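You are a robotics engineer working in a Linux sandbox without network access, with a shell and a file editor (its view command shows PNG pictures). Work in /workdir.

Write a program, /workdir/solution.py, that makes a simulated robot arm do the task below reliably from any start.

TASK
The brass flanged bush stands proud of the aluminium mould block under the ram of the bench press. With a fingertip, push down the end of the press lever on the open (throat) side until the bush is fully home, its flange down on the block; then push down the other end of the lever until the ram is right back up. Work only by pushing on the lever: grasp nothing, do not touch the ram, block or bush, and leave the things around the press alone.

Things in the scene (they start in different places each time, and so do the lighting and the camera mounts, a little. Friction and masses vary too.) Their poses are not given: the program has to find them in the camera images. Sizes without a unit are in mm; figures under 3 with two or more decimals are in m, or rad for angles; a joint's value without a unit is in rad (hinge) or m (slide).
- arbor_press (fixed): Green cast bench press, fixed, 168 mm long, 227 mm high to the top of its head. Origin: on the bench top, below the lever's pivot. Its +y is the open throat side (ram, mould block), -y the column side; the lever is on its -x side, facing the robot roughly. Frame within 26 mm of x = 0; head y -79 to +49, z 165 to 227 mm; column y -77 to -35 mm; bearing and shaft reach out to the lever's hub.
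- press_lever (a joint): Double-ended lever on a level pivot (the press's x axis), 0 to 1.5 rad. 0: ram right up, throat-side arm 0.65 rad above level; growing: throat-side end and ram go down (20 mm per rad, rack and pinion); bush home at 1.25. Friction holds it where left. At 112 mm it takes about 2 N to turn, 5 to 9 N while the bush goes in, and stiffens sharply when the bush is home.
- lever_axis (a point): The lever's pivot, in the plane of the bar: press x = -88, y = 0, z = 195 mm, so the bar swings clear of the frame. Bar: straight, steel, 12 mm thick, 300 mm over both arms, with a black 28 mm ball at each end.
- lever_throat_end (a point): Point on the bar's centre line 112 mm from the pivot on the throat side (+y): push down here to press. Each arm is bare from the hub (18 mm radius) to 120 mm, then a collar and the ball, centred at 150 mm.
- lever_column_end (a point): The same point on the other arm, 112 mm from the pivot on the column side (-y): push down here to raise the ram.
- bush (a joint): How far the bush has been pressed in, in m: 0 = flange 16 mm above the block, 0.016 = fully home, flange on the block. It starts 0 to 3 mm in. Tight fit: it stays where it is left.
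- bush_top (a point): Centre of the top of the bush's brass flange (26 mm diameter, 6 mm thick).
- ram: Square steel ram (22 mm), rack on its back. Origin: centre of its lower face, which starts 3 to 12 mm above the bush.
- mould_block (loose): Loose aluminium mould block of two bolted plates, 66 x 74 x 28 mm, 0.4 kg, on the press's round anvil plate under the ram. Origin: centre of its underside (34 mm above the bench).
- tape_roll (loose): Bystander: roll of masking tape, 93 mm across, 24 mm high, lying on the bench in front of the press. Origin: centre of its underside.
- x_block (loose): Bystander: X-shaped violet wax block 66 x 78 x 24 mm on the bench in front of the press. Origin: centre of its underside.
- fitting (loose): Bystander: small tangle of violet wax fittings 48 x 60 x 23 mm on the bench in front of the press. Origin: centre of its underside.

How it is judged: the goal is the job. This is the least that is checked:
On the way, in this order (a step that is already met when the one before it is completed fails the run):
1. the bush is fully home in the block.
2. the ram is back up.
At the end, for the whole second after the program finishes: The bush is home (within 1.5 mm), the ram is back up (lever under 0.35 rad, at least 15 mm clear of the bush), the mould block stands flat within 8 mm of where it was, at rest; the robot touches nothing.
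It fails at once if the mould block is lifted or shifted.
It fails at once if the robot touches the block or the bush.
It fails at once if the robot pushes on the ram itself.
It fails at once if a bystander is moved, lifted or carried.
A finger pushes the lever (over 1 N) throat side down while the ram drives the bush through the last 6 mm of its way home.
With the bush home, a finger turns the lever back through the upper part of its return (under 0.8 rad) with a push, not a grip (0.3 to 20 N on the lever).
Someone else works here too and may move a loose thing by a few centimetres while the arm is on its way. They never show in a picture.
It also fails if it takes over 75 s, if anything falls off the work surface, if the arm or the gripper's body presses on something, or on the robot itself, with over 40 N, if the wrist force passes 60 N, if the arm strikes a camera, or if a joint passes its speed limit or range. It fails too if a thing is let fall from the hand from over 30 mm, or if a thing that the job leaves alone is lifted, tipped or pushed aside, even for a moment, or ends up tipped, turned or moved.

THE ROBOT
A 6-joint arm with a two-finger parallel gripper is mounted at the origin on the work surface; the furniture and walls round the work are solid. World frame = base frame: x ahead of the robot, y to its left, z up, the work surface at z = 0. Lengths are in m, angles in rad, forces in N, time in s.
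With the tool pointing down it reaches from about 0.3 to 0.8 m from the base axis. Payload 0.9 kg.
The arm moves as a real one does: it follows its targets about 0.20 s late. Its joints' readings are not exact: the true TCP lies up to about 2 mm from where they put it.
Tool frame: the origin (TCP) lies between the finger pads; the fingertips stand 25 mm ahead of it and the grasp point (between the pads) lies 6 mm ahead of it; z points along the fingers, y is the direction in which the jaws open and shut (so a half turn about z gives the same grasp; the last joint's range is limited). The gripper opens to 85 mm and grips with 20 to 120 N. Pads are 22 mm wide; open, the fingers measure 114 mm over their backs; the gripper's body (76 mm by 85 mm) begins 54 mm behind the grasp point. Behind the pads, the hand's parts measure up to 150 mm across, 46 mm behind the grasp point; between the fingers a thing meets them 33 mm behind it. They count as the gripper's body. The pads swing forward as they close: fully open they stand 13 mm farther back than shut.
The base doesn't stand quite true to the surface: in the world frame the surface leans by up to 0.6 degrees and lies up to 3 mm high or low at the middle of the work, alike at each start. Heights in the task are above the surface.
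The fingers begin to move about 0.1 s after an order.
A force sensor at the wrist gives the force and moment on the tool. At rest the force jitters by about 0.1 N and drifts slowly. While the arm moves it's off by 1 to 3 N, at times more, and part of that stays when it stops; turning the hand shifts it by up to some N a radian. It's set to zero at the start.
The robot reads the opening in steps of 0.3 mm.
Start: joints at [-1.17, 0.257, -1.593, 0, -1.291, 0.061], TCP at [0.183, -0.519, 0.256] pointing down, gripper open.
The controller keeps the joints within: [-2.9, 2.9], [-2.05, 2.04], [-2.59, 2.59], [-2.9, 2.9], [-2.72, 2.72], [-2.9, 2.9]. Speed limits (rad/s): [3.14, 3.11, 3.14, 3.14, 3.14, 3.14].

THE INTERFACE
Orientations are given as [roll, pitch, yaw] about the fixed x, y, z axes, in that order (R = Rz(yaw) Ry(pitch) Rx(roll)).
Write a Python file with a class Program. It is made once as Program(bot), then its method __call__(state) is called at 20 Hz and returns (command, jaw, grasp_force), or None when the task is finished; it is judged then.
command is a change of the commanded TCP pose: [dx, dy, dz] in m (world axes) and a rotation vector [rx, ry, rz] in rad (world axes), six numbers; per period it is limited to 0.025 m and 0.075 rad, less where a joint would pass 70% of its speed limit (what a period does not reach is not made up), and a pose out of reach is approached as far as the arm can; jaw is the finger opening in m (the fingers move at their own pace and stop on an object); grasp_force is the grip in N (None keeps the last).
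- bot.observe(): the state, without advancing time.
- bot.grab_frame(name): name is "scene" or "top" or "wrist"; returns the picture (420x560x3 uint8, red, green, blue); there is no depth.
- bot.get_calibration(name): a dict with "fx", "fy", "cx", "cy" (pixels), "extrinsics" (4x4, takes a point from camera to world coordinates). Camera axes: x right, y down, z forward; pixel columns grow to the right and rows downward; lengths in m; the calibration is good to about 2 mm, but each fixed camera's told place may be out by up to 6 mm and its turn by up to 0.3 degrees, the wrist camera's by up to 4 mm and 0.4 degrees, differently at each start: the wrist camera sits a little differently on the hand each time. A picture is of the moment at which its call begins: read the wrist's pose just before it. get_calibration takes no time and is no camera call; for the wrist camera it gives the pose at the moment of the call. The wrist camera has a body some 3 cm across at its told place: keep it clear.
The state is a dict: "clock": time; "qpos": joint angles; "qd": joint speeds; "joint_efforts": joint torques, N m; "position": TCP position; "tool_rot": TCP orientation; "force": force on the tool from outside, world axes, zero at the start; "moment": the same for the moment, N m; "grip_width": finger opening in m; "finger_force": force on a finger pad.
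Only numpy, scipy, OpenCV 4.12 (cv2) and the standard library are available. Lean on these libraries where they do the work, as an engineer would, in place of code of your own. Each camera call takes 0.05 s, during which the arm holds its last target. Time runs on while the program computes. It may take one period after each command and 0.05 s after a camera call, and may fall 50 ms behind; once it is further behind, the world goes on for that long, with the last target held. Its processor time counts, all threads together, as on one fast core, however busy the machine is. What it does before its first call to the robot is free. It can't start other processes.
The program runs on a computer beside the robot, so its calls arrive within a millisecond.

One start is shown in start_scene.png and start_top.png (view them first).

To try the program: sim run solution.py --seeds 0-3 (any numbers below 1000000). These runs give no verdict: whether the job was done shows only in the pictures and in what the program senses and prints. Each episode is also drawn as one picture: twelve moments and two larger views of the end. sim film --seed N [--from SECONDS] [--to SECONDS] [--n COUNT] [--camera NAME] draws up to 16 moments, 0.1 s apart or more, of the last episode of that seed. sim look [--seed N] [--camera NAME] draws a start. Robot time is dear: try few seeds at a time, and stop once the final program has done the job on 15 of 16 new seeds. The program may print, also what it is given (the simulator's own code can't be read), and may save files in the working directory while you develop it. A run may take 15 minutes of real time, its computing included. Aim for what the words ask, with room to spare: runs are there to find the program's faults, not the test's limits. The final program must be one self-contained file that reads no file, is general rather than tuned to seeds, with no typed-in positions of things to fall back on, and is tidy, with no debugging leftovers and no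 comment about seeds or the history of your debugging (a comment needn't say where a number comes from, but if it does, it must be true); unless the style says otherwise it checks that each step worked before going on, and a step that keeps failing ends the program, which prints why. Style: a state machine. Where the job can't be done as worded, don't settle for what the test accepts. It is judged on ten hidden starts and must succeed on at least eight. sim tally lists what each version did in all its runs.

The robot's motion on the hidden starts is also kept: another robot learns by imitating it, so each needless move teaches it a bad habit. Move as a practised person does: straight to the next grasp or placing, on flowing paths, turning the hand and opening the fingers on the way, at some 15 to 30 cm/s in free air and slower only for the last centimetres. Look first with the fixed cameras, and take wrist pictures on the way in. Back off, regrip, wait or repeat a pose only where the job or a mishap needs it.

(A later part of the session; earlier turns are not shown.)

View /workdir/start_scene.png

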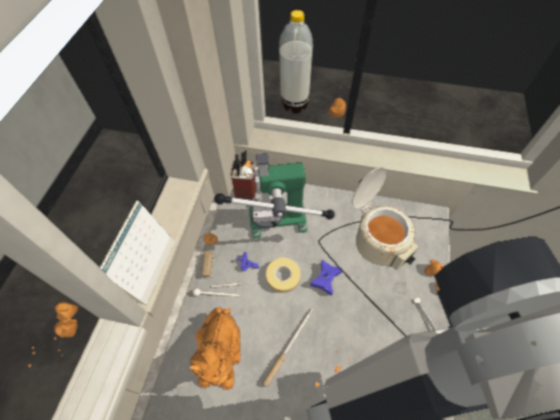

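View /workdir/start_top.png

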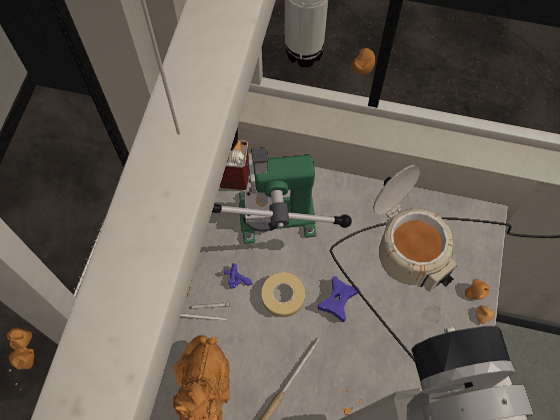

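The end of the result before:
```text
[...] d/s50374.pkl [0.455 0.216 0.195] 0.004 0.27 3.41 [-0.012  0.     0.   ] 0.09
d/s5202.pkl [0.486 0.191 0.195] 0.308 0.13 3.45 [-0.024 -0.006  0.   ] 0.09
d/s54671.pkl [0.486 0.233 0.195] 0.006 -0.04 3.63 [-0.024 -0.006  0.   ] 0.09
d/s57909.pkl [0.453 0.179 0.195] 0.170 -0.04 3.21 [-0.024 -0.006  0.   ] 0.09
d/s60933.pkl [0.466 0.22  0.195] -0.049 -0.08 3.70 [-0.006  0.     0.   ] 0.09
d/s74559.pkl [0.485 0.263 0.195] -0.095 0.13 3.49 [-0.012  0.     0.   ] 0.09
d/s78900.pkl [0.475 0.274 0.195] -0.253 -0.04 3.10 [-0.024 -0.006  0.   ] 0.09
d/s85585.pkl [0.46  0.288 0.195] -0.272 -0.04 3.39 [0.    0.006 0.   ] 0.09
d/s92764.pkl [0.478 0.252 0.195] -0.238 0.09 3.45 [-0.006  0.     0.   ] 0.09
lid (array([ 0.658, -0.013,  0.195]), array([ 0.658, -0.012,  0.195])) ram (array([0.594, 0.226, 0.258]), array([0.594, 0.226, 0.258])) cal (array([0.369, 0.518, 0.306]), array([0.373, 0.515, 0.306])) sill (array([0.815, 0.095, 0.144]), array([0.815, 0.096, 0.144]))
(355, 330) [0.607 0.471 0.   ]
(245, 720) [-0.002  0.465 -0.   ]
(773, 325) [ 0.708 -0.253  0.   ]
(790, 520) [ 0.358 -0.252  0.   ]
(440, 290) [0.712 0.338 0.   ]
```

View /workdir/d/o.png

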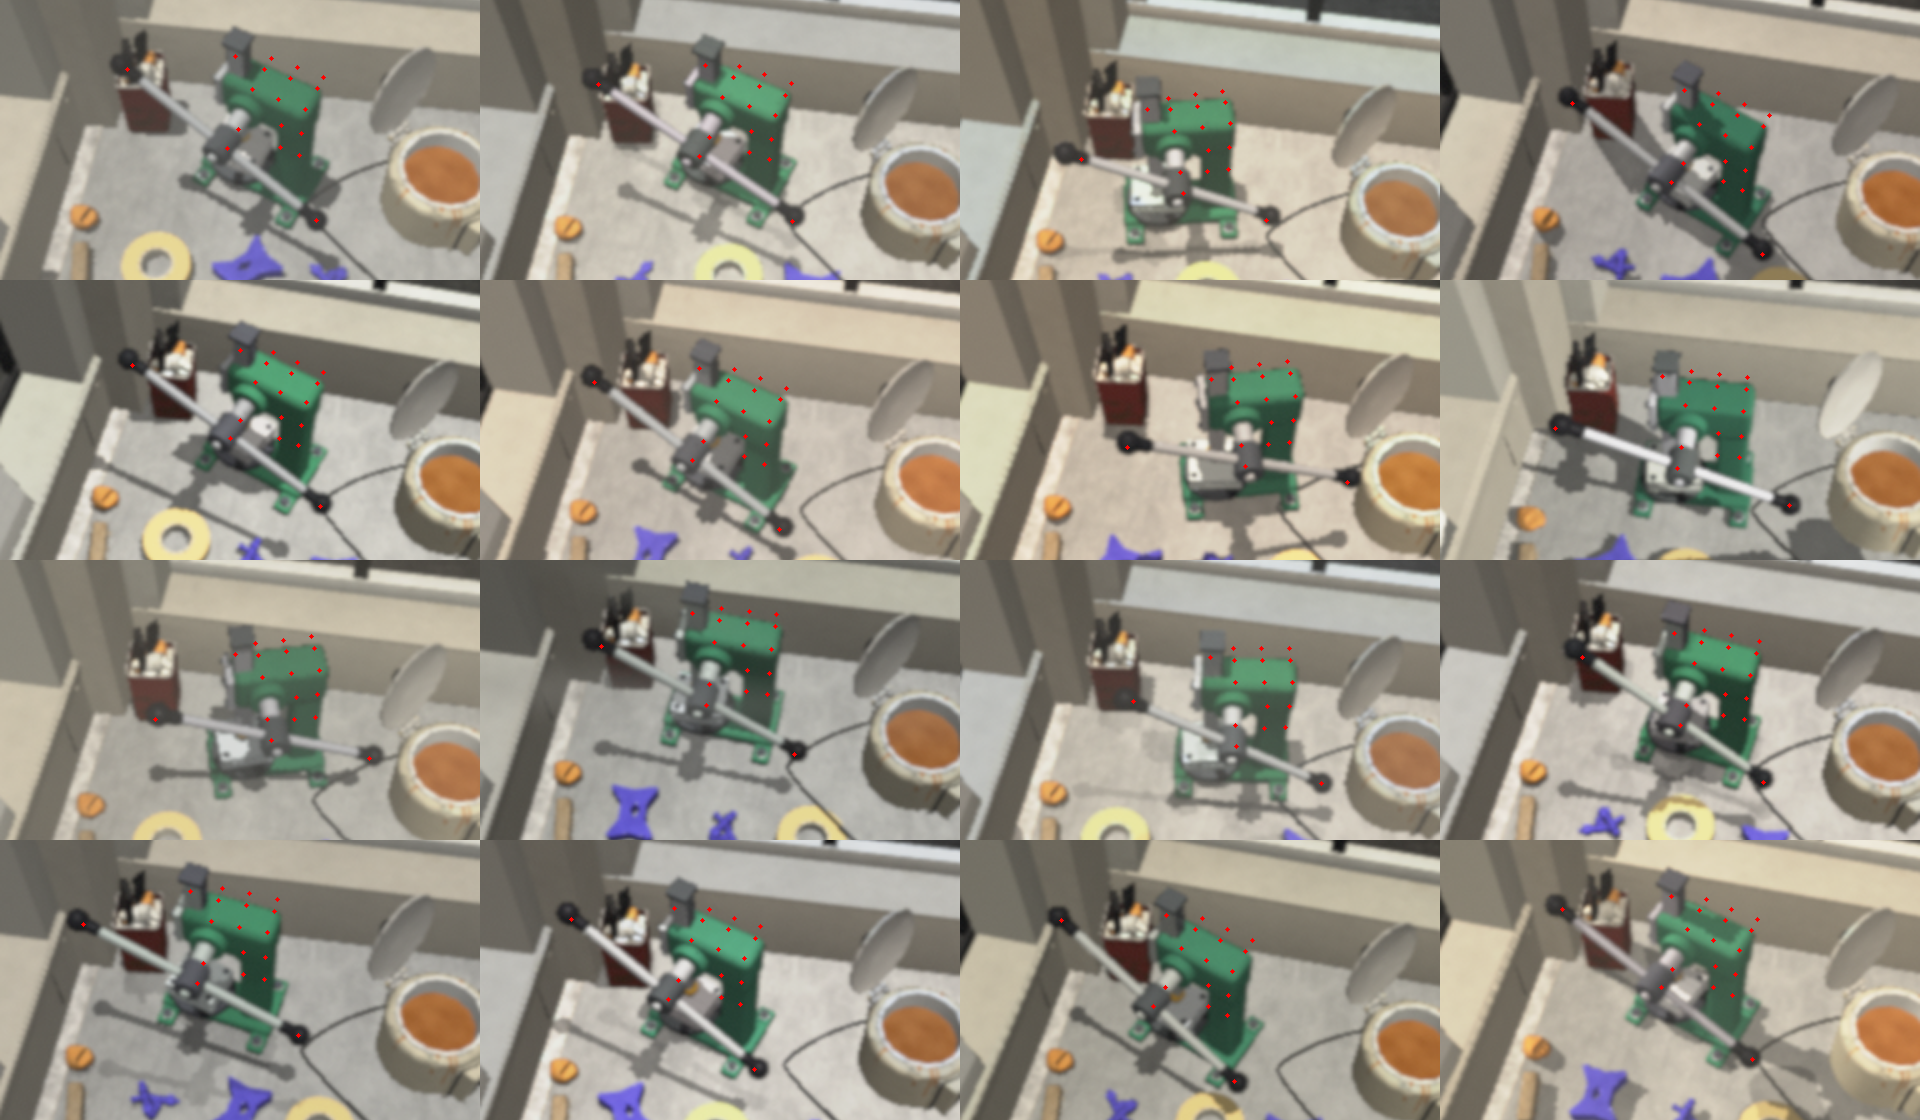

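```bash
cd /workdir; cp vis.py fly.py; cat >> fly.py <<'E'
import pickle
from scipy.interpolate import BPoly
from scipy.spatial.transform import Rotation as R
class Program:
    def __init__(s,bot): s.bot=bot; s.g=s.run()
    def __call__(s,st):
        s.st=st; return next(s.g,None)
    def run(s):
        b=s.bot
        V=[View(b.get_calibration(c),b.grab_frame(c)) for c in('scene','top')]
        p,y,a,sc,_=locate(V); print(p,y,a,sc)
        Rz=R.from_euler('z',y); L=lambda yy,z:p+Rz.apply([0,yy,z+0.025])
        c=s.st['position'].copy(); r0=R.from_euler('xyz',s.st['tool_rot']); rv=(R.from_euler('xyz',[np.pi,0,y])*r0.inv()).as_rotvec()
        P=np.array([c,c+[.15,.08,.08],L(-.25,.17),L(0.07,.15)])
        pts=BPoly(P[:,None],[0,1])(np.linspace(0,1,200)); d=np.r_[0,np.cumsum(np.linalg.norm(np.diff(pts,axis=0),axis=1))]
        x=v=0; out=[]; marks=[-.12,-.04,0.0,0.04]; log=[]
        for i in range(200):
            v=min(v+.04,.28,np.sqrt(1.2*(d[-1]-x))); nx=min(d[-1],x+v*.05)
            q=np.array([np.interp(nx,d,pts[:,k]) for k in range(3)])
            yy=Rz.inv().apply(s.st['position']-p)[1]
            log.append((s.st,c))
            if marks and yy>marks[0]:
                marks.pop(0); out.append((b.observe(),b.get_calibration('wrist'),b.grab_frame('wrist')))
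            yield np.r_[q-c,rv*(nx-x)/d[-1]],0.0,80
            c=q;x=nx
            if x>=d[-1]: break
        for i in range(15):
            log.append((s.st,c)); yield np.zeros(6),0.0,80
        out.append((b.observe(),b.get_calibration('wrist'),b.grab_frame('wrist')))
        print(s.st,c)
        pickle.dump(((p,y,a),out,log),open('/workdir/d/f%d.pkl'%(p[0]*1e5),'wb'))
E
sim run fly.py --seeds 18-19; cat > t2.py <<'E'
import pickle,glob,cv2,numpy as np
np.set_printoptions(precision=3,suppress=True,linewidth=200)
rows=[]
for f in sorted(glob.glob('d/f*.pkl')):
    e,out,log=pickle.load(open(f,'rb')); rows.append(np.hstack([out[i][2][...,::-1] for i in(0,1,2,4)]))
cv2.imwrite('d/o.png',np.vstack(rows))
for st,c in log[::3]: print('%.2f'%st['clock'],st['position'],c-st['position'],st['force'],st['qd'])
E
python3 t2.py; ls pics
```

View /workdir/d/o.png

```text
seed 18: ran (6.12 s, 0.07 s of it while the program computed)
  peaks (forces smoothed over 0.04 s; joint_speed as a share of its limit): {'wrist_N': 0.8, 'joint_speed': 0.23}
  printed:
    [0.46088886 0.26370025 0.195     ] -0.2585995223343122 0.0 3.33409349082162
    {'clock': 4.7667, 'qpos': array([ 6.62464511e-01,  2.92855332e-01, -1.29843696e+00, -8.21456106e-04,
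           -1.54949367e+00,  9.21197273e-01]), 'qd': array([ 0.00017224,  0.0028535 ,  0.00058234, -0.00208258,  0.00087571,
           -0.00062612]), 'joint_efforts': array([  5.11426103, -12.28218452,  17.70270432,  -1.56725372,
            -0.91117231,   0.24483863]), 'position': array([0.47887359, 0.33102301, 0.37062811]), 'tool_rot': array([-3.14144704e+00, -1.14194786e-03, -2.58715678e-01]), 'force': array([-0.07158491, -1.20998288, -0.12311189]), 'moment': array([-0.00527435,  0.00014839,  0.01691985]), 'finger_force': 0.0, 'grip_width': 0.0} [0.47878974 0.33137268 0.37      ]
seed 19: ran (6.15 s, 0.05 s of it while the program computed)
  peaks (forces smoothed over 0.04 s; joint_speed as a share of its limit): {'wrist_N': 0.82, 'joint_speed': 0.23}
  printed:
    [0.45982615 0.28775028 0.195     ] -0.2724112506564195 -0.039999999999999994 3.387211412235592
    {'clock': 4.8, 'qpos': array([ 6.94126814e-01,  3.27936136e-01, -1.25378766e+00, -7.81646488e-04,
           -1.55905724e+00,  9.66648874e-01]), 'qd': array([ 0.00322513, -0.00017864,  0.00033031,  0.00081157,  0.00086029,
           -0.00062881]), 'joint_efforts': array([  5.09934883, -13.26852734,  17.73759023,  -1.5598203 ,
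            -0.92709676,   0.18335809]), 'position': array([0.47872125, 0.35482619, 0.37066342]), 'tool_rot': array([-3.14136870e+00, -1.10429173e-03, -2.72513326e-01]), 'force': array([-0.47988989,  0.01257409, -0.01787811]), 'moment': array([ 0.00374417, -0.00260306,  0.00508488]), 'finger_force': 0.0, 'grip_width': 0.0} [0.47865997 0.35516903 0.37      ]
seed 18 drawn, picture: /workdir/pics/film_26_18.png
seed 19 drawn, picture: /workdir/pics/film_26_19.png
2 run
0.00 [ 0.183 -0.518  0.256] [0. 0. 0.] [0. 0. 0.] [ 0.    -0.002 -0.003  0.     0.001 -0.002]
0.32 [ 0.183 -0.518  0.256] [0.009 0.006 0.005] [-0.347 -0.099 -0.115] [ 0.02  -0.006  0.001 -0.001  0.001  0.01 ]
0.47 [ 0.191 -0.513  0.259] [0.024 0.018 0.013] [-1.006  0.131  0.219] [ 0.2   -0.093 -0.002  0.    -0.096  0.07 ]
0.62 [ 0.211 -0.5    0.272] [0.029 0.034 0.015] [-0.263 -1.199  0.702] [ 0.379 -0.225 -0.056 -0.    -0.136  0.128]
0.77 [ 0.235 -0.474  0.285] [0.027 0.042 0.014] [ 0.036  0.476 -0.598] [ 0.45  -0.31  -0.158  0.003 -0.141  0.158]
0.92 [ 0.258 -0.442  0.298] [0.023 0.046 0.012] [ 0.931 -0.823 -0.012] [ 0.479 -0.342 -0.206  0.002 -0.129  0.18 ]
1.07 [ 0.278 -0.406  0.31 ] [0.02  0.048 0.01 ] [ 0.304 -1.293  0.708] [ 0.502 -0.348 -0.221 -0.002 -0.127  0.198]
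1.22 [ 0.295 -0.369  0.319] [0.017 0.049 0.008] [ 0.926 -0.006  0.902] [ 0.532 -0.338 -0.214 -0.    -0.125  0.226]
1.37 [ 0.311 -0.331  0.328] [0.015 0.05  0.007] [ 0.141 -0.273  0.411] [ 0.566 -0.317 -0.195  0.    -0.121  0.26 ]
1.52 [ 0.325 -0.292  0.336] [0.014 0.05  0.006] [ 0.181 -0.938 -0.068] [ 0.602 -0.284 -0.167 -0.    -0.116  0.294]
1.67 [ 0.338 -0.253  0.343] [0.013 0.051 0.005] [ 0.123  0.814 -0.368] [ 0.639 -0.242 -0.13   0.001 -0.115  0.328]
1.82 [ 0.35  -0.213  0.349] [0.012 0.051 0.004] [-1.274 -1.394 -0.151] [ 0.669 -0.193 -0.086 -0.    -0.105  0.36 ]
1.97 [ 0.361 -0.173  0.354] [0.011 0.051 0.003] [ 0.382 -1.399  0.536] [ 0.698 -0.131 -0.043  0.001 -0.089  0.384]
2.12 [ 0.371 -0.132  0.359] [0.011 0.051 0.003] [-0.504 -1.612  0.986] [ 0.708 -0.07  -0.001  0.003 -0.075  0.395]
2.27 [ 0.38  -0.091  0.361] [0.011 0.051 0.004] [-1.229 -0.11   0.573] [ 0.711  0.001  0.019  0.002 -0.056  0.397]
2.42 [ 0.389 -0.051  0.366] [0.012 0.051 0.002] [ 1.172 -1.31   0.381] [ 0.699  0.029  0.112 -0.003 -0.039  0.383]
2.57 [ 0.399 -0.01   0.37 ] [0.012 0.052 0.   ] [ 0.109 -0.143  0.041] [ 0.671  0.139  0.158 -0.    -0.023  0.361]
2.72 [0.408 0.03  0.372] [ 0.012  0.052 -0.   ] [ 0.646 -1.073 -0.089] [ 0.633  0.204  0.211  0.    -0.009  0.324]
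2.87 [0.417 0.071 0.374] [ 0.012  0.052 -0.001] [ 0.856 -0.644  0.688] [ 0.587  0.26   0.267  0.001 -0.003  0.282]
3.02 [0.426 0.112 0.376] [ 0.012  0.052 -0.002] [-0.201 -2.031 -0.869] [ 0.539  0.314  0.319 -0.003 -0.001  0.236]
3.17 [0.436 0.153 0.377] [ 0.012  0.052 -0.003] [ 0.63  -0.881  0.033] [ 0.49   0.364  0.372  0.001 -0.01   0.187]
3.37 [0.446 0.2   0.377] [ 0.012  0.046 -0.004] [-0.419 -1.747  0.024] [ 0.339  0.315  0.345  0.001 -0.022  0.111]
3.52 [0.455 0.236 0.378] [ 0.013  0.05  -0.005] [-0.191 -1.171  0.446] [ 0.366  0.431  0.464 -0.001 -0.039  0.088]
3.77 [0.467 0.29  0.375] [ 0.008  0.026 -0.005] [ 0.149 -0.85  -0.886] [ 0.198  0.29   0.324  0.    -0.03   0.025]
3.97 [0.474 0.316 0.374] [ 0.005  0.015 -0.004] [-0.292 -1.03  -0.023] [ 0.115  0.23   0.232 -0.001 -0.031  0.008]
4.12 [0.477 0.327 0.371] [ 0.002  0.004 -0.001] [ 0.17  -0.467 -0.014] [ 0.043  0.091  0.099 -0.    -0.016  0.002]
4.27 [0.478 0.33  0.371] [ 0.     0.001 -0.001] [-0.042 -1.143 -0.244] [ 0.009  0.015  0.026  0.    -0.008 -0.001]
4.42 [0.479 0.331 0.371] [ 0.     0.001 -0.001] [-0.121 -1.218  0.12 ] [ 0.001  0.005  0.005  0.001 -0.002  0.002]
4.57 [0.479 0.331 0.371] [-0.     0.001 -0.001] [-0.063 -1.056  0.005] [ 0.002  0.003  0.003 -0.002  0.001 -0.002]
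4.72 [0.479 0.331 0.371] [-0.     0.    -0.001] [-0.023 -1.212 -0.086] [ 0.002  0.002  0.001 -0.001  0.    -0.   ]
film_26_18.png
film_26_19.png
```

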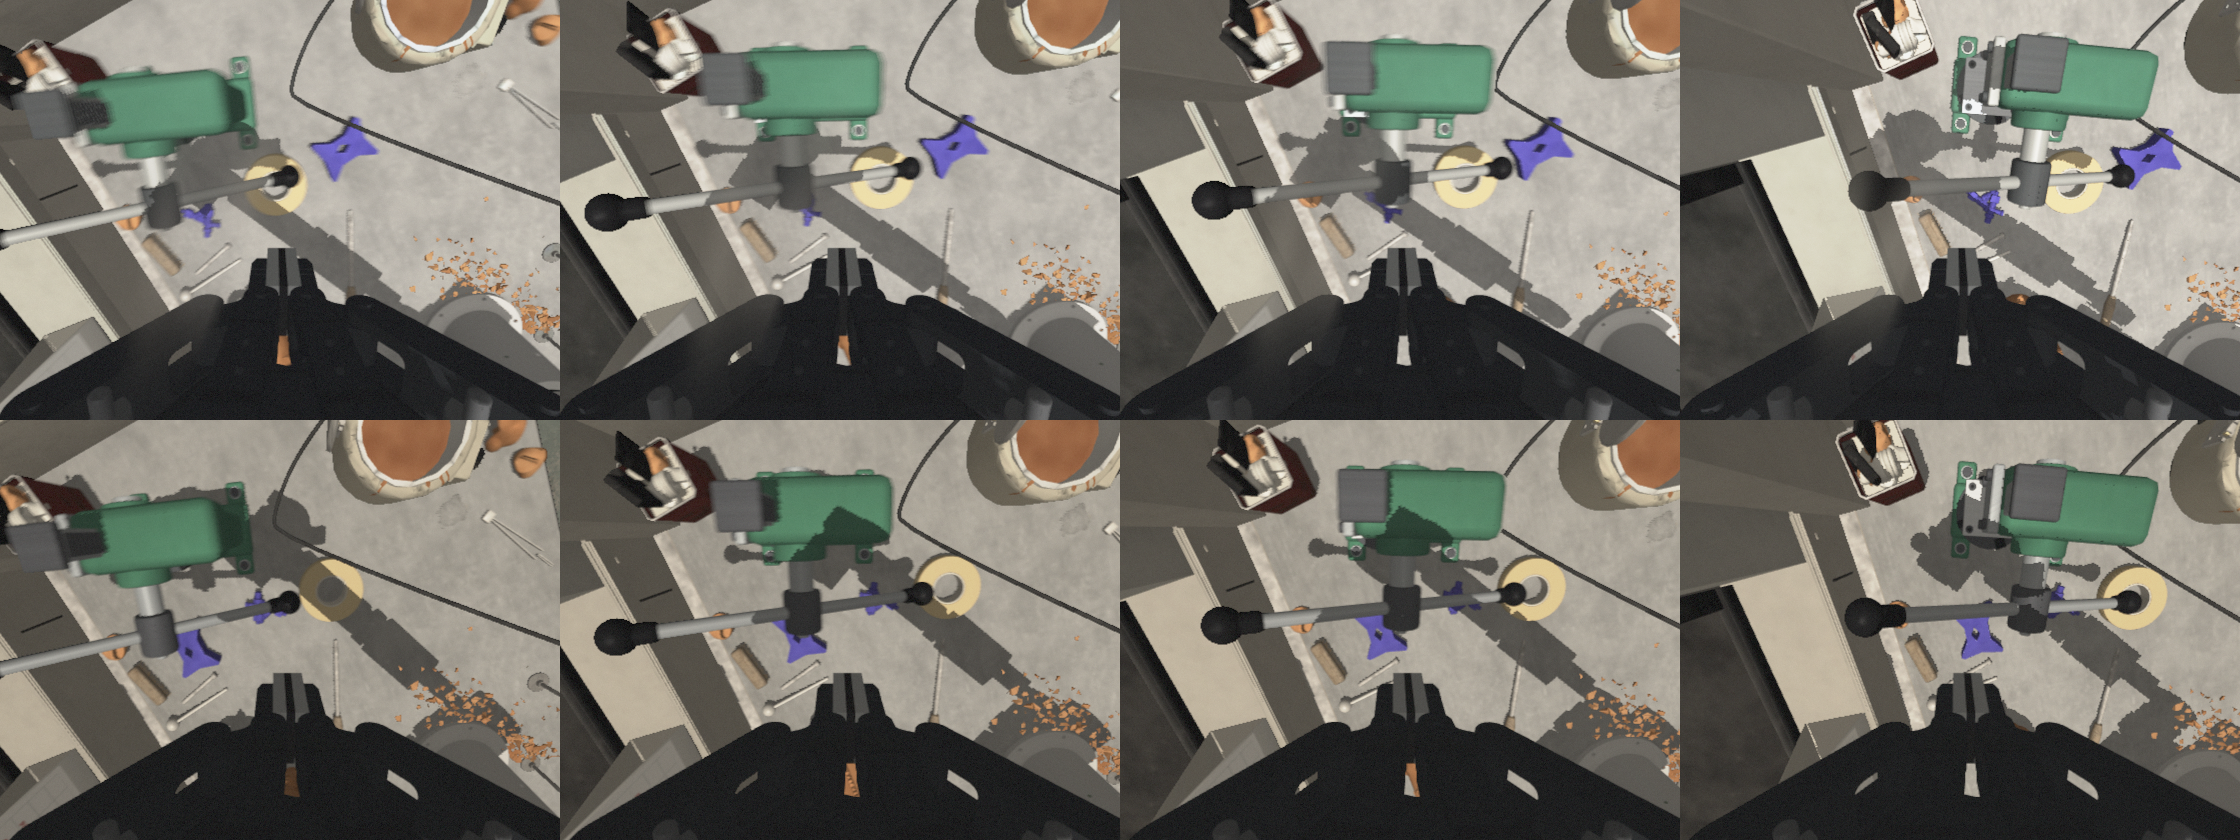

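```bash
cd /workdir; cat > solution.py <<'E'
"""Seat the bush with the bench press, then raise the ram, by fingertip pushes on the lever.

    LOOK -> TRAVEL -> DESCEND -> PUSH (throat end) -> CROSS -> PUSH (column end) -> WITHDRAW

The fixed cameras find the press; wrist pictures taken on the way in refine the lever's pose.
The shut fingertips then follow each end of the lever along its arc. A stroke has worked when
the lever is felt to stop at the angle where it should. If a look or a stroke does not work,
RECOVER goes back above the lever and measures it afresh, a limited number of times.
"""
from collections import deque
from dataclasses import dataclass, replace

import cv2
import numpy as np
from scipy.interpolate import BPoly
from scipy.optimize import least_squares
from scipy.spatial.transform import Rotation

# The press. Lever coordinates have the press's axes and their origin at the lever's pivot.
PIVOT_HEIGHT = 0.195
FRAME_X = 0.088
HEAD_TOP = 0.032
BALL_ARM = 0.150
BALL_RADIUS = 0.014
BAR_RADIUS = 0.006
LEVEL_ANGLE = 0.65
HOME_ANGLE = 1.25

# Points that look green (head, column) and that do not (behind the head, shaft, ram).
GREEN_POINTS = np.array(
    [(FRAME_X + x, y, HEAD_TOP) for x in (-0.017, 0.017) for y in (-0.07, -0.035, 0.0)]
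    + [(FRAME_X - 0.024, y, z) for y in (-0.07, -0.042) for z in (-0.01, -0.06)])
PLAIN_POINTS = np.array(
    [(FRAME_X + 0.036, y, HEAD_TOP) for y in (-0.07, -0.035, 0.0)]
    + [(0.03, 0.0, 0.0), (FRAME_X, 0.03, 0.06)])
GREEN_MIDDLE = np.array([0.085, -0.035, -0.025])  # rough centre of the visible paint

# The hand points down, shut, with the width of its pads across the bar.
UP = np.array([0.0, 0.0, 1.0])
TIP_AHEAD = 0.025
FINGER_THICKNESS = 0.007
PUSH_ARM = 0.106  # the two fingertips cover the 112 mm point and stay clear of the collar
SHUT_FORCE = 80.0

PERIOD = 0.05
MAX_STEP = 0.024
ACCELERATION = 0.7
FREE_SPEED = 0.28
LOOK_SPEED = 0.16
TOUCH_SPEED = 0.05
STROKE_SPEED = 0.09
FEEL_SPEED = 0.015
LOOK_HEIGHT = 0.15  # of the fingertips above the pivot
PICTURE_PLACES = (-0.12, -0.035)  # lever y of the hand; one more is taken as TRAVEL ends

LEAD_ANGLE = 0.12  # a stroke begins this far short of the bar
FEEL_ANGLE = 0.06  # and is slow from this far before its stop
STOP_TOLERANCE = 0.07  # a stop felt earlier than this is not the right one
OVERRUN_ANGLE = 0.16  # no stop by this far beyond: the stroke has missed
JAM_FORCE = 18.0
MAX_RETRIES = 2


@dataclass(frozen=True)
class Stroke:
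    goal: str
    side: int  # +1: throat end, which makes the angle grow; -1: column end
    stop_angle: float
    stop_force: float


PRESS = Stroke("bush home", +1, HOME_ANGLE, 16.0)
RAISE = Stroke("ram up", -1, 0.0, 6.0)


@dataclass(frozen=True)
class Lever:
    pivot: np.ndarray
    yaw: float
    angle: float

    @property
    def axes(self):
        return Rotation.from_rotvec(self.yaw * UP).as_matrix()

    def to_world(self, points):
        return self.pivot + np.asarray(points) @ self.axes.T

    def to_local(self, points):
        return (points - self.pivot) @ self.axes

    def ball(self, side):
        slope = LEVEL_ANGLE - self.angle
        return self.to_world(side * BALL_ARM * np.array([0.0, np.cos(slope), np.sin(slope)]))

    def normal(self, angle):
        """The upward normal of the bar."""
        slope = LEVEL_ANGLE - angle
        return self.axes @ [0.0, -np.sin(slope), np.cos(slope)]

    def tip_at(self, side, angle):
        """Where the fingertips are when their uphill edge rests on the bar at this angle."""
        slope = side * (LEVEL_ANGLE - np.asarray(angle))
        edge = np.sign(slope) * FINGER_THICKNESS
        out = (PUSH_ARM + edge) * np.cos(slope) - BAR_RADIUS * np.sin(slope) - edge
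        up = (PUSH_ARM + edge) * np.sin(slope) + BAR_RADIUS * np.cos(slope)
        return self.to_world(np.stack([np.zeros_like(out), side * out, up], axis=-1))

    def angle_under(self, side, tip):
        """The angle at which the bar meets fingertips that are at this place."""
        _, y, up = self.to_local(tip)
        out = side * y + np.sign(up - BAR_RADIUS) * FINGER_THICKNESS
        slope = np.arctan2(up, out) - np.arcsin(BAR_RADIUS / np.hypot(up, out))
        return LEVEL_ANGLE - side * slope


class View:
    """A picture with the camera's calibration at that moment."""

    def __init__(self, bot, camera):
        calibration = bot.get_calibration(camera)
        self.image = bot.grab_frame(camera)
        self.focal = np.array([calibration["fx"], calibration["fy"]])
        self.centre = np.array([calibration["cx"], calibration["cy"]])
        pose = np.array(calibration["extrinsics"])
        self.axes, self.origin = pose[:3, :3], pose[:3, 3]
        value = cv2.cvtColor(self.image, cv2.COLOR_RGB2HSV)[..., 2]
        self.light = np.log(value.astype(np.float32) + 15)

    def project(self, points):
        local = (points - self.origin) @ self.axes
        return local[..., :2] / local[..., 2:] * self.focal + self.centre

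    def sample(self, layer, points):
        """The values of an image-sized layer at a 2-D array of world points."""
        return cv2.remap(layer, self.project(points).astype(np.float32), None,
                         cv2.INTER_LINEAR, borderMode=cv2.BORDER_REPLICATE)

    def at_height(self, pixel, height):
        ray = self.axes @ np.append((pixel - self.centre) / self.focal, 1.0)
        return self.origin + ray * (height - self.origin[2]) / ray[2]

    def green(self):
        red, green, blue = cv2.split(self.image.astype(np.float32))
        return ((green > 1.2 * red + 4) & (green > 1.07 * blue + 2)).astype(np.uint8)

    def dark_spots(self, near):
        """0 to 1: how much each pixel looks like a black ball as far away as `near`."""
        radius = BALL_RADIUS * self.focal[0] / np.linalg.norm(near - self.origin)
        contrast = (cv2.GaussianBlur(self.light, (0, 0), 1.3 * radius)
                    - cv2.GaussianBlur(self.light, (0, 0), 0.55 * radius))
        return np.tanh(contrast.clip(0) / 0.4)


def find_press(views):
    """The lever's rough pose from the fixed cameras, or None.

    Searches the poses near the largest green patch for the one that puts the frame on green
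    pixels and the hub and both balls on dark spots.
    """
    layers, middles = [], []
    for view in views:
        green = view.green()
        count, _, stats, centres = cv2.connectedComponentsWithStats(green)
        if count < 2:
            return None
        largest = 1 + np.argmax(stats[1:, cv2.CC_STAT_AREA])
        middles.append(view.at_height(centres[largest], PIVOT_HEIGHT + GREEN_MIDDLE[2]))
        layers.append((view, view.dark_spots(middles[-1]),
                       cv2.GaussianBlur(green.astype(np.float32), (0, 0), 1.5)))
    frame = np.vstack([GREEN_POINTS, PLAIN_POINTS])
    weights = np.repeat([1, -1], [len(GREEN_POINTS), len(PLAIN_POINTS)]) / len(GREEN_POINTS)

    def best_of(levers, reach):
        steps = np.linspace(-reach, reach, 11)
        shifts = np.array([(x, y, 0.0) for x in steps for y in steps])
        models = np.array([np.vstack([lever.ball(1), lever.ball(-1), lever.pivot,
                                      lever.to_world(frame)]) for lever in levers])
        points = (models[:, None] + shifts[:, None]).reshape(-1, models.shape[1], 3)
        scores = np.mean([0.5 * view.sample(dark, points[:, :3]).sum(axis=1)
                          + view.sample(green, points[:, 3:]) @ weights
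                          for view, dark, green in layers], axis=0)
        index, shift = divmod(np.argmax(scores), len(shifts))
        return replace(levers[index], pivot=levers[index].pivot + shifts[shift]), scores.max()

    middle = np.mean(middles, axis=0)
    yaws = np.arctan2(middle[1], middle[0]) + np.linspace(-1.1, 1.1, 45)
    rough, _ = best_of([Lever(middle - Rotation.from_rotvec(yaw * UP).apply(GREEN_MIDDLE), yaw, angle)
                        for yaw in yaws for angle in np.linspace(0.0, 0.4, 4)], 0.03)
    lever, score = best_of([Lever(rough.pivot, rough.yaw + turn, max(0.0, rough.angle + swing))
                            for turn in np.linspace(-0.08, 0.08, 9)
                            for swing in np.linspace(-0.1, 0.1, 5)], 0.008)
    return lever if score > 1.0 else None


def sight_ball(view, expected):
    """The unit ray from the wrist camera to a ball near `expected`, or None.

    The picture is resampled square to the line of sight, where the ball's outline is a circle
    of known size, and matched with a ring of edges that are dark on the inside.
    """
    pitch, half = 0.0007, 60
    pixel = view.project(expected)
    if np.any(pixel < 15) or np.any(pixel > np.array(view.light.shape[::-1]) - 15):
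        return None
    sight = unit(expected - view.origin)
    right = unit(np.cross(view.axes[:, 1], sight))
    plane = pitch * np.array([right, np.cross(sight, right)])
    cells = np.dstack(np.meshgrid(*2 * [np.arange(-half, half + 1)]))
    patch = cv2.GaussianBlur(view.sample(view.light, expected + cells @ plane), (0, 0), 1.0)
    edges = np.dstack(np.gradient(patch)[::-1])
    edges /= np.linalg.norm(edges, axis=2, keepdims=True) + 0.03

    reach = half - int(1.35 * BALL_RADIUS / pitch)
    core = cells[reach:-reach, reach:-reach]
    distance = np.linalg.norm(core, axis=2, keepdims=True).clip(1)
    matches = []
    for radius in BALL_RADIUS / pitch * np.array([0.88, 0.94, 1.0, 1.06, 1.12]):
        ring = np.exp(-0.5 * (distance - radius) ** 2)
        template = (ring / ring.sum() * core / distance).astype(np.float32)
        _, score, _, place = cv2.minMaxLoc(cv2.matchTemplate(edges, template, cv2.TM_CCORR))
        matches.append((score, place))
    score, place = max(matches)
    if score < 0.45:
        return None
    return unit(expected + (np.array(place) - reach) @ plane - view.origin)


def sight_balls(views, lever):
    """(side, camera position, ray) for each ball that is seen near where this pose puts it."""
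    sightings = [(side, view.origin, sight_ball(view, lever.ball(side)))
                 for view in views for side in (1, -1)]
    return [sighting for sighting in sightings if sighting[2] is not None]


def fit_lever(sightings, guess):
    """The lever pose that puts the balls on their rays, or None unless both balls agree."""
    def misses(pose):
        lever = Lever(pose[:3], *pose[3:])
        return np.array([np.cross(lever.ball(side) - origin, ray) for side, origin, ray in sightings])

    def residuals(pose):
        return np.append(misses(pose) / 0.001, (pose[2] - PIVOT_HEIGHT) / 0.003)

    if len({side for side, _, _ in sightings}) < 2:
        return None
    pose = least_squares(residuals, np.r_[guess.pivot, guess.yaw, guess.angle],
                         loss="soft_l1", x_scale=[1, 1, 1, 7, 7], ftol=1e-4, max_nfev=40).x
    agreeing = {side for (side, _, _), miss in zip(sightings, misses(pose))
                if np.linalg.norm(miss) < 0.002}
    if (len(agreeing) < 2 or abs(pose[2] - PIVOT_HEIGHT) > 0.012
            or np.linalg.norm(pose[:3] - guess.pivot) > 0.025):
        return None
    return Lever(pose[:3], *pose[3:])


def unit(vector):
    return vector / np.linalg.norm(vector)


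def bezier(*controls):
    return BPoly(np.array(controls)[:, None], [0, 1])(np.linspace(0, 1, 100))


class Path:
    """A line for the fingertips, run within its speed limits and at limited acceleration."""

    def __init__(self, points, limits, start_speed, end_speed):
        self.points = points
        self.marks = np.r_[0, np.cumsum(np.linalg.norm(np.diff(points, axis=0), axis=1))]
        limits = np.append(np.broadcast_to(limits, len(points))[:-1], end_speed)
        braking = 2 * ACCELERATION * self.marks
        self.squared_limits = np.minimum.accumulate((limits ** 2 + braking)[::-1])[::-1] - braking
        self.speed = start_speed
        self.travelled = 0.0

    @property
    def progress(self):
        return min(1.0, self.travelled / self.marks[-1])

    @property
    def finished(self):
        """True once less than half a step is left."""
        return self.marks[-1] - self.travelled <= 0.5 * self.speed * PERIOD

    def advance(self, duration):
        limit = np.sqrt(max(0.0, np.interp(self.travelled, self.marks, self.squared_limits)))
        self.speed = min(limit, self.speed + ACCELERATION * PERIOD)
        self.travelled += min(self.speed * duration, MAX_STEP)
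        return np.array([np.interp(self.travelled, self.marks, axis) for axis in self.points.T])


class Program:
    """Each state is a method that runs once a period and returns the next state (None: end)."""

    def __init__(self, bot):
        self.bot = bot
        start = bot.observe()
        self.state = self.look
        self.stroke = PRESS
        self.retries = 0
        self.lever = None
        self.views = []
        self.clock = start["clock"]
        self.start_rotation = Rotation.from_euler("xyz", start["tool_rot"])
        self.tip = self.target = start["position"] - TIP_AHEAD * UP
        self.path = None
        self.turn = self.turned = np.zeros(3)
        self.forces = deque(maxlen=6)
        self.free_force = np.zeros(3)

    def __call__(self, state):
        self.tip = state["position"] - TIP_AHEAD * UP
        self.forces.append(np.array(state["force"]))
        self.state = self.state()
        if self.state is None:
            return None
        return self.next_command(), 0.0, SHUT_FORCE

    def next_command(self):
        """One step along the path, making up for the time a picture took."""
        now = self.bot.observe()["clock"]
        duration, self.clock = np.clip(now - self.clock, PERIOD, 2 * PERIOD), now
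        if self.path is None:
            return np.zeros(6)
        target = self.path.advance(duration)
        turned = self.turn * (self.path.progress if self.state == self.travel else 1.0)
        command = np.r_[target - self.target, turned - self.turned]
        self.target, self.turned = target, turned
        return command

    # States

    def look(self):
        self.lever = find_press([View(self.bot, "scene"), View(self.bot, "top")])
        if self.lever is not None:
            return self.begin_travel()
        self.note_failure("the fixed cameras do not show the press")
        return None if self.given_up else self.look

    def travel(self):
        due = np.searchsorted(PICTURE_PLACES, self.lever.to_local(self.tip)[1])
        if self.path.finished or len(self.views) < due:
            self.views.append(View(self.bot, "wrist"))
        if not self.path.finished:
            return self.travel
        lever = fit_lever(sight_balls(self.views, self.lever), self.lever)
        return self.begin_descend(lever, self.path.speed)

    def descend(self):
        return self.begin_push() if self.path.finished else self.descend

    def push(self):
        stroke = self.stroke
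        angle = self.lever.angle_under(stroke.side, self.tip)
        to_go = stroke.side * (stroke.stop_angle - angle)
        force = self.forces[-1] - self.free_force
        push = force @ self.lever.normal(angle)
        if push > stroke.stop_force and to_go < STOP_TOLERANCE:
            print(f"{stroke.goal}: the lever stopped at {angle:.2f} rad under {push:.0f} N")
            self.lever = replace(self.lever, angle=stroke.stop_angle)
            return self.begin_cross() if stroke is PRESS else self.begin_withdraw()
        if np.linalg.norm(force) > JAM_FORCE + stroke.stop_force / 2:
            return self.begin_recover(f"blocked at {angle:.2f} rad, short of '{stroke.goal}'")
        if self.path.finished:
            return self.begin_recover(f"felt no stop for '{stroke.goal}' by {angle:.2f} rad")
        return self.push

    def cross(self):
        return self.begin_push() if self.path.finished else self.cross

    def withdraw(self):
        return None if self.arrived else self.withdraw

    def recover(self):
        if not self.arrived:
            return self.recover
        if self.given_up:
            return None
        views = [View(self.bot, "wrist")]
        guesses = (replace(self.lever, angle=angle) for angle in np.arange(0.0, 1.55, 0.15))
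        fits = (fit_lever(sight_balls(views, guess), guess) for guess in guesses)
        lever = min(filter(None, fits), default=None,
                    key=lambda fit: np.linalg.norm(fit.pivot - self.lever.pivot))
        return self.begin_descend(lever, 0.0)

    # Transitions: each lays out the path of the state that it returns.

    def begin_travel(self):
        """Rise over the things on the bench and run in along the lever, turning the hand."""
        end = self.lever.to_world([0.0, 0.03, LOOK_HEIGHT])
        climb = self.target + 0.2 * (end - self.target) + 0.06 * UP
        run_in = self.lever.to_world([0.0, -0.25, LOOK_HEIGHT + 0.02])
        self.path = Path(bezier(self.target, climb, run_in, end), FREE_SPEED, 0.0, LOOK_SPEED)
        working = Rotation.from_euler("xyz", [np.pi, 0.0, self.lever.yaw])
        self.turn = (working * self.start_rotation.inv()).as_rotvec()
        return self.travel

    def begin_descend(self, lever, speed):
        if lever is None:
            return self.begin_recover("the wrist camera does not show the lever")
        self.lever = lever
        onward = self.target + 0.2 * speed * unit(self.path.points[-1] - self.path.points[-2])
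        end = lever.tip_at(self.stroke.side, self.lead_angle)
        self.path = Path(bezier(self.target, onward, end + 0.03 * lever.normal(self.lead_angle), end),
                         LOOK_SPEED, speed, TOUCH_SPEED)
        return self.descend

    def begin_push(self):
        """Follow the lever's arc: gently onto the bar, briskly through, slowly into the stop."""
        side, stop = self.stroke.side, self.stroke.stop_angle
        angles = np.linspace(self.lead_angle, stop + side * OVERRUN_ANGLE, 150)
        limits = np.select([side * (stop - angles) < FEEL_ANGLE,
                            side * (angles - self.lever.angle) < LEAD_ANGLE],
                           [FEEL_SPEED, TOUCH_SPEED], STROKE_SPEED)
        points = np.vstack([self.target, self.lever.tip_at(side, angles[1:])])
        self.path = Path(points, limits, self.path.speed, 0.0)
        self.free_force = np.mean(self.forces, axis=0)
        return self.push

    def begin_cross(self):
        """Lift off the throat end and arch over the hub to the raised column end."""
        self.stroke = RAISE
        lift = self.target + 0.08 * UP
        end = self.lever.tip_at(RAISE.side, self.lead_angle)
        drop = end + 0.07 * self.lever.normal(self.lead_angle)
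        self.path = Path(bezier(self.target, lift, drop, end), FREE_SPEED, TOUCH_SPEED, TOUCH_SPEED)
        return self.cross

    def begin_withdraw(self):
        end = self.target + 0.05 * self.lever.normal(self.lever.angle)
        self.path = Path(bezier(self.target, end), FREE_SPEED, TOUCH_SPEED, 0.0)
        return self.withdraw

    def begin_recover(self, reason):
        self.note_failure(reason)
        end = self.lever.to_world([0.0, 0.0, LOOK_HEIGHT + 0.015 * self.retries])
        lift = np.append(self.target[:2], end[2])
        self.path = Path(bezier(self.target, lift, end), LOOK_SPEED, TOUCH_SPEED, 0.0)
        return self.recover

    def note_failure(self, reason):
        self.retries += 1
        print(f"{'giving up' if self.given_up else 'trying again'}: {reason}")

    @property
    def given_up(self):
        return self.retries > MAX_RETRIES

    @property
    def lead_angle(self):
        return self.lever.angle - self.stroke.side * LEAD_ANGLE

    @property
    def arrived(self):
        return self.path.finished and np.linalg.norm(self.tip - self.target) < 0.005
E
cat > logtail.py <<'E'

import pickle
_P=Program
class Program(_P):
    def __init__(s,bot):
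        super().__init__(bot); s.log=[]; s.ev=[]; s.shots=[]
        s.id=int(bot.get_calibration('scene')['extrinsics'][2][3]*1e9)%100000
    def __call__(s,st):
        a=s.state.__name__; r=super().__call__(st); b=s.state.__name__ if s.state else None
        L=s.lever
        if L is not None:
            side=1 if L.to_local(s.tip)[1]>0 else -1
            ang=L.angle_under(side,s.tip)
            s.log.append(dict(st=st,state=a,side=side,ang=ang,cang=L.angle_under(side,s.target),push=(st['force']-s.free_force)@L.normal(ang),F=(st['force']-s.free_force)@L.axes,M=st['moment']@L.axes,loc=L.to_local(s.tip)))
            if a!=b: print('%.2f'%st['clock'],b,*((L.pivot.round(4),round(L.yaw,3),round(L.angle,3)) if b in('travel','descend') else ()))
        if r is None:
            print('id',s.id)
            pickle.dump((s.log,[v.__dict__ for v in s.views],L.__dict__),open('/workdir/d/r%d.pkl'%s.id,'wb'))
        return r
E
cat > t3.py <<'E'
from solution import *
import pickle,glob,time
np.set_printoptions(precision=4,suppress=True)
class B:
    def __init__(s,c,i): s.c,s.i=c,i
    def get_calibration(s,n): return s.c
    def grab_frame(s,n): return s.i
for f in sorted(glob.glob('d/s*.pkl')):
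    o=pickle.load(open(f,'rb')); print(find_press([View(B(*o[c]),c) for c in('scene','top')]))
for f in sorted(glob.glob('d/f*.pkl')):
    e,out,log=pickle.load(open(f,'rb')); V=[View(B(c,i),'') for _,c,i in out]; g=Lever(*e); print(g)
    for idx in([0,1,2],[2],[3],[4],[0,1,2,3,4]):
        t=time.process_time(); S=sight_balls([V[i] for i in idx],g); L=fit_lever(S,g); print(idx,L,'%.3f'%(time.process_time()-t), L and np.array([1e3*np.linalg.norm(np.cross(L.ball(s)-o,r)) for s,o,r in S]).round(1))
    st=out[4][0]; print(V[4].project(st['position']+Rotation.from_euler('xyz',st['tool_rot']).apply([[.011,y,.025] for y in(-.007,.007)])))
E
python3 t3.py
```

```text
Lever(pivot=array([0.4756, 0.2251, 0.195 ]), yaw=np.float64(-0.3220516554800434), angle=np.float64(0.05000000000000002))
Lever(pivot=array([0.4856, 0.2428, 0.195 ]), yaw=np.float64(-0.2504728081122445), angle=np.float64(0.08333333333333333))
Lever(pivot=array([0.4521, 0.2306, 0.195 ]), yaw=np.float64(0.3984543899724862), angle=0.0)
Lever(pivot=array([0.4402, 0.2456, 0.195 ]), yaw=np.float64(-0.31596622271279695), angle=np.float64(0.13333333333333333))
Lever(pivot=array([0.4873, 0.2531, 0.195 ]), yaw=np.float64(-0.2386847996817018), angle=np.float64(0.13333333333333333))
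Lever(pivot=array([0.4617, 0.2632, 0.195 ]), yaw=np.float64(-0.25459952233431243), angle=0.0)
Lever(pivot=array([0.4629, 0.1743, 0.195 ]), yaw=np.float64(0.30080986905811535), angle=np.float64(0.18333333333333335))
Lever(pivot=array([0.4549, 0.2164, 0.195 ]), yaw=np.float64(-0.008454304658683534), angle=np.float64(0.26666666666666666))
Lever(pivot=array([0.4869, 0.1912, 0.195 ]), yaw=np.float64(0.30821862691885915), angle=np.float64(0.13333333333333333))
Lever(pivot=array([0.4866, 0.2329, 0.195 ]), yaw=np.float64(-0.010109758589633144), angle=0.0)
Lever(pivot=array([0.4537, 0.1819, 0.195 ]), yaw=np.float64(0.1383221069685766), angle=0.0)
Lever(pivot=array([0.4683, 0.2223, 0.195 ]), yaw=np.float64(-0.10121946084382454), angle=0.0)
Lever(pivot=array([0.484 , 0.2622, 0.195 ]), yaw=np.float64(-0.09933024643867565), angle=np.float64(0.13333333333333333))
Lever(pivot=array([0.4759, 0.2748, 0.195 ]), yaw=np.float64(-0.26919066602937547), angle=0.0)
Lever(pivot=array([0.461 , 0.2894, 0.195 ]), yaw=np.float64(-0.28841125065641965), angle=0.0)
Lever(pivot=array([0.4783, 0.2527, 0.195 ]), yaw=np.float64(-0.2537224663785216), angle=np.float64(0.13333333333333333))
Lever(pivot=array([0.4598, 0.2878, 0.195 ]), yaw=np.float64(-0.2724112506564195), angle=np.float64(-0.039999999999999994))
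[0, 1, 2] Lever(pivot=array([0.471 , 0.2912, 0.1954]), yaw=np.float64(-0.36083929062758197), angle=np.float64(0.07604976600298784)) 0.059 [2.  0.4 0.2 0.6 1.6]
[2] Lever(pivot=array([0.4704, 0.2911, 0.195 ]), yaw=np.float64(-0.35766430278700023), angle=np.float64(0.08820098438444023)) 0.024 [0. 0.]
[3] Lever(pivot=array([0.4701, 0.2913, 0.195 ]), yaw=np.float64(-0.3537197548865153), angle=np.float64(0.10178419173075673)) 0.024 [0. 0.]
[4] Lever(pivot=array([0.4694, 0.2903, 0.195 ]), yaw=np.float64(-0.3500443621745234), angle=np.float64(0.11006624923350067)) 0.025 [0. 0.]
[0, 1, 2, 3, 4] Lever(pivot=array([0.4707, 0.2909, 0.1965]), yaw=np.float64(-0.3575307868012794), angle=np.float64(0.08595192475970534)) 0.096 [3.3 1.  1.9 0.6 0.4 0.3 1.2 0.8 3.3]
[[268.5792 242.5615]
 [297.5967 242.5382]]
Lever(pivot=array([0.4609, 0.2637, 0.195 ]), yaw=np.float64(-0.2585995223343122), angle=np.float64(0.0))
[0, 1, 2] Lever(pivot=array([0.4662, 0.2698, 0.1972]), yaw=np.float64(-0.33634474618538357), angle=np.float64(0.15068338217194943)) 0.062 [0.4 0.8 1.4 0.5 0.8]
[2] Lever(pivot=array([0.4658, 0.2707, 0.195 ]), yaw=np.float64(-0.32990005157484675), angle=np.float64(0.17061074378871321)) 0.025 [0. 0.]
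[3] Lever(pivot=array([0.4651, 0.2704, 0.195 ]), yaw=np.float64(-0.33084402206422636), angle=np.float64(0.17687407991299708)) 0.024 [0. 0.]
[4] Lever(pivot=array([0.4646, 0.2687, 0.195 ]), yaw=np.float64(-0.332469956216579), angle=np.float64(0.17481604331534575)) 0.024 [0. 0.]
[0, 1, 2, 3, 4] Lever(pivot=array([0.4662, 0.2685, 0.1995]), yaw=np.float64(-0.33928708778289246), angle=np.float64(0.14394051119072584)) 0.094 [0.6 0.4 2.5 0.5 0.5 0.3 0.9 0.4 2. ]
[[268.5995 242.5339]
 [297.6165 242.5111]]
```

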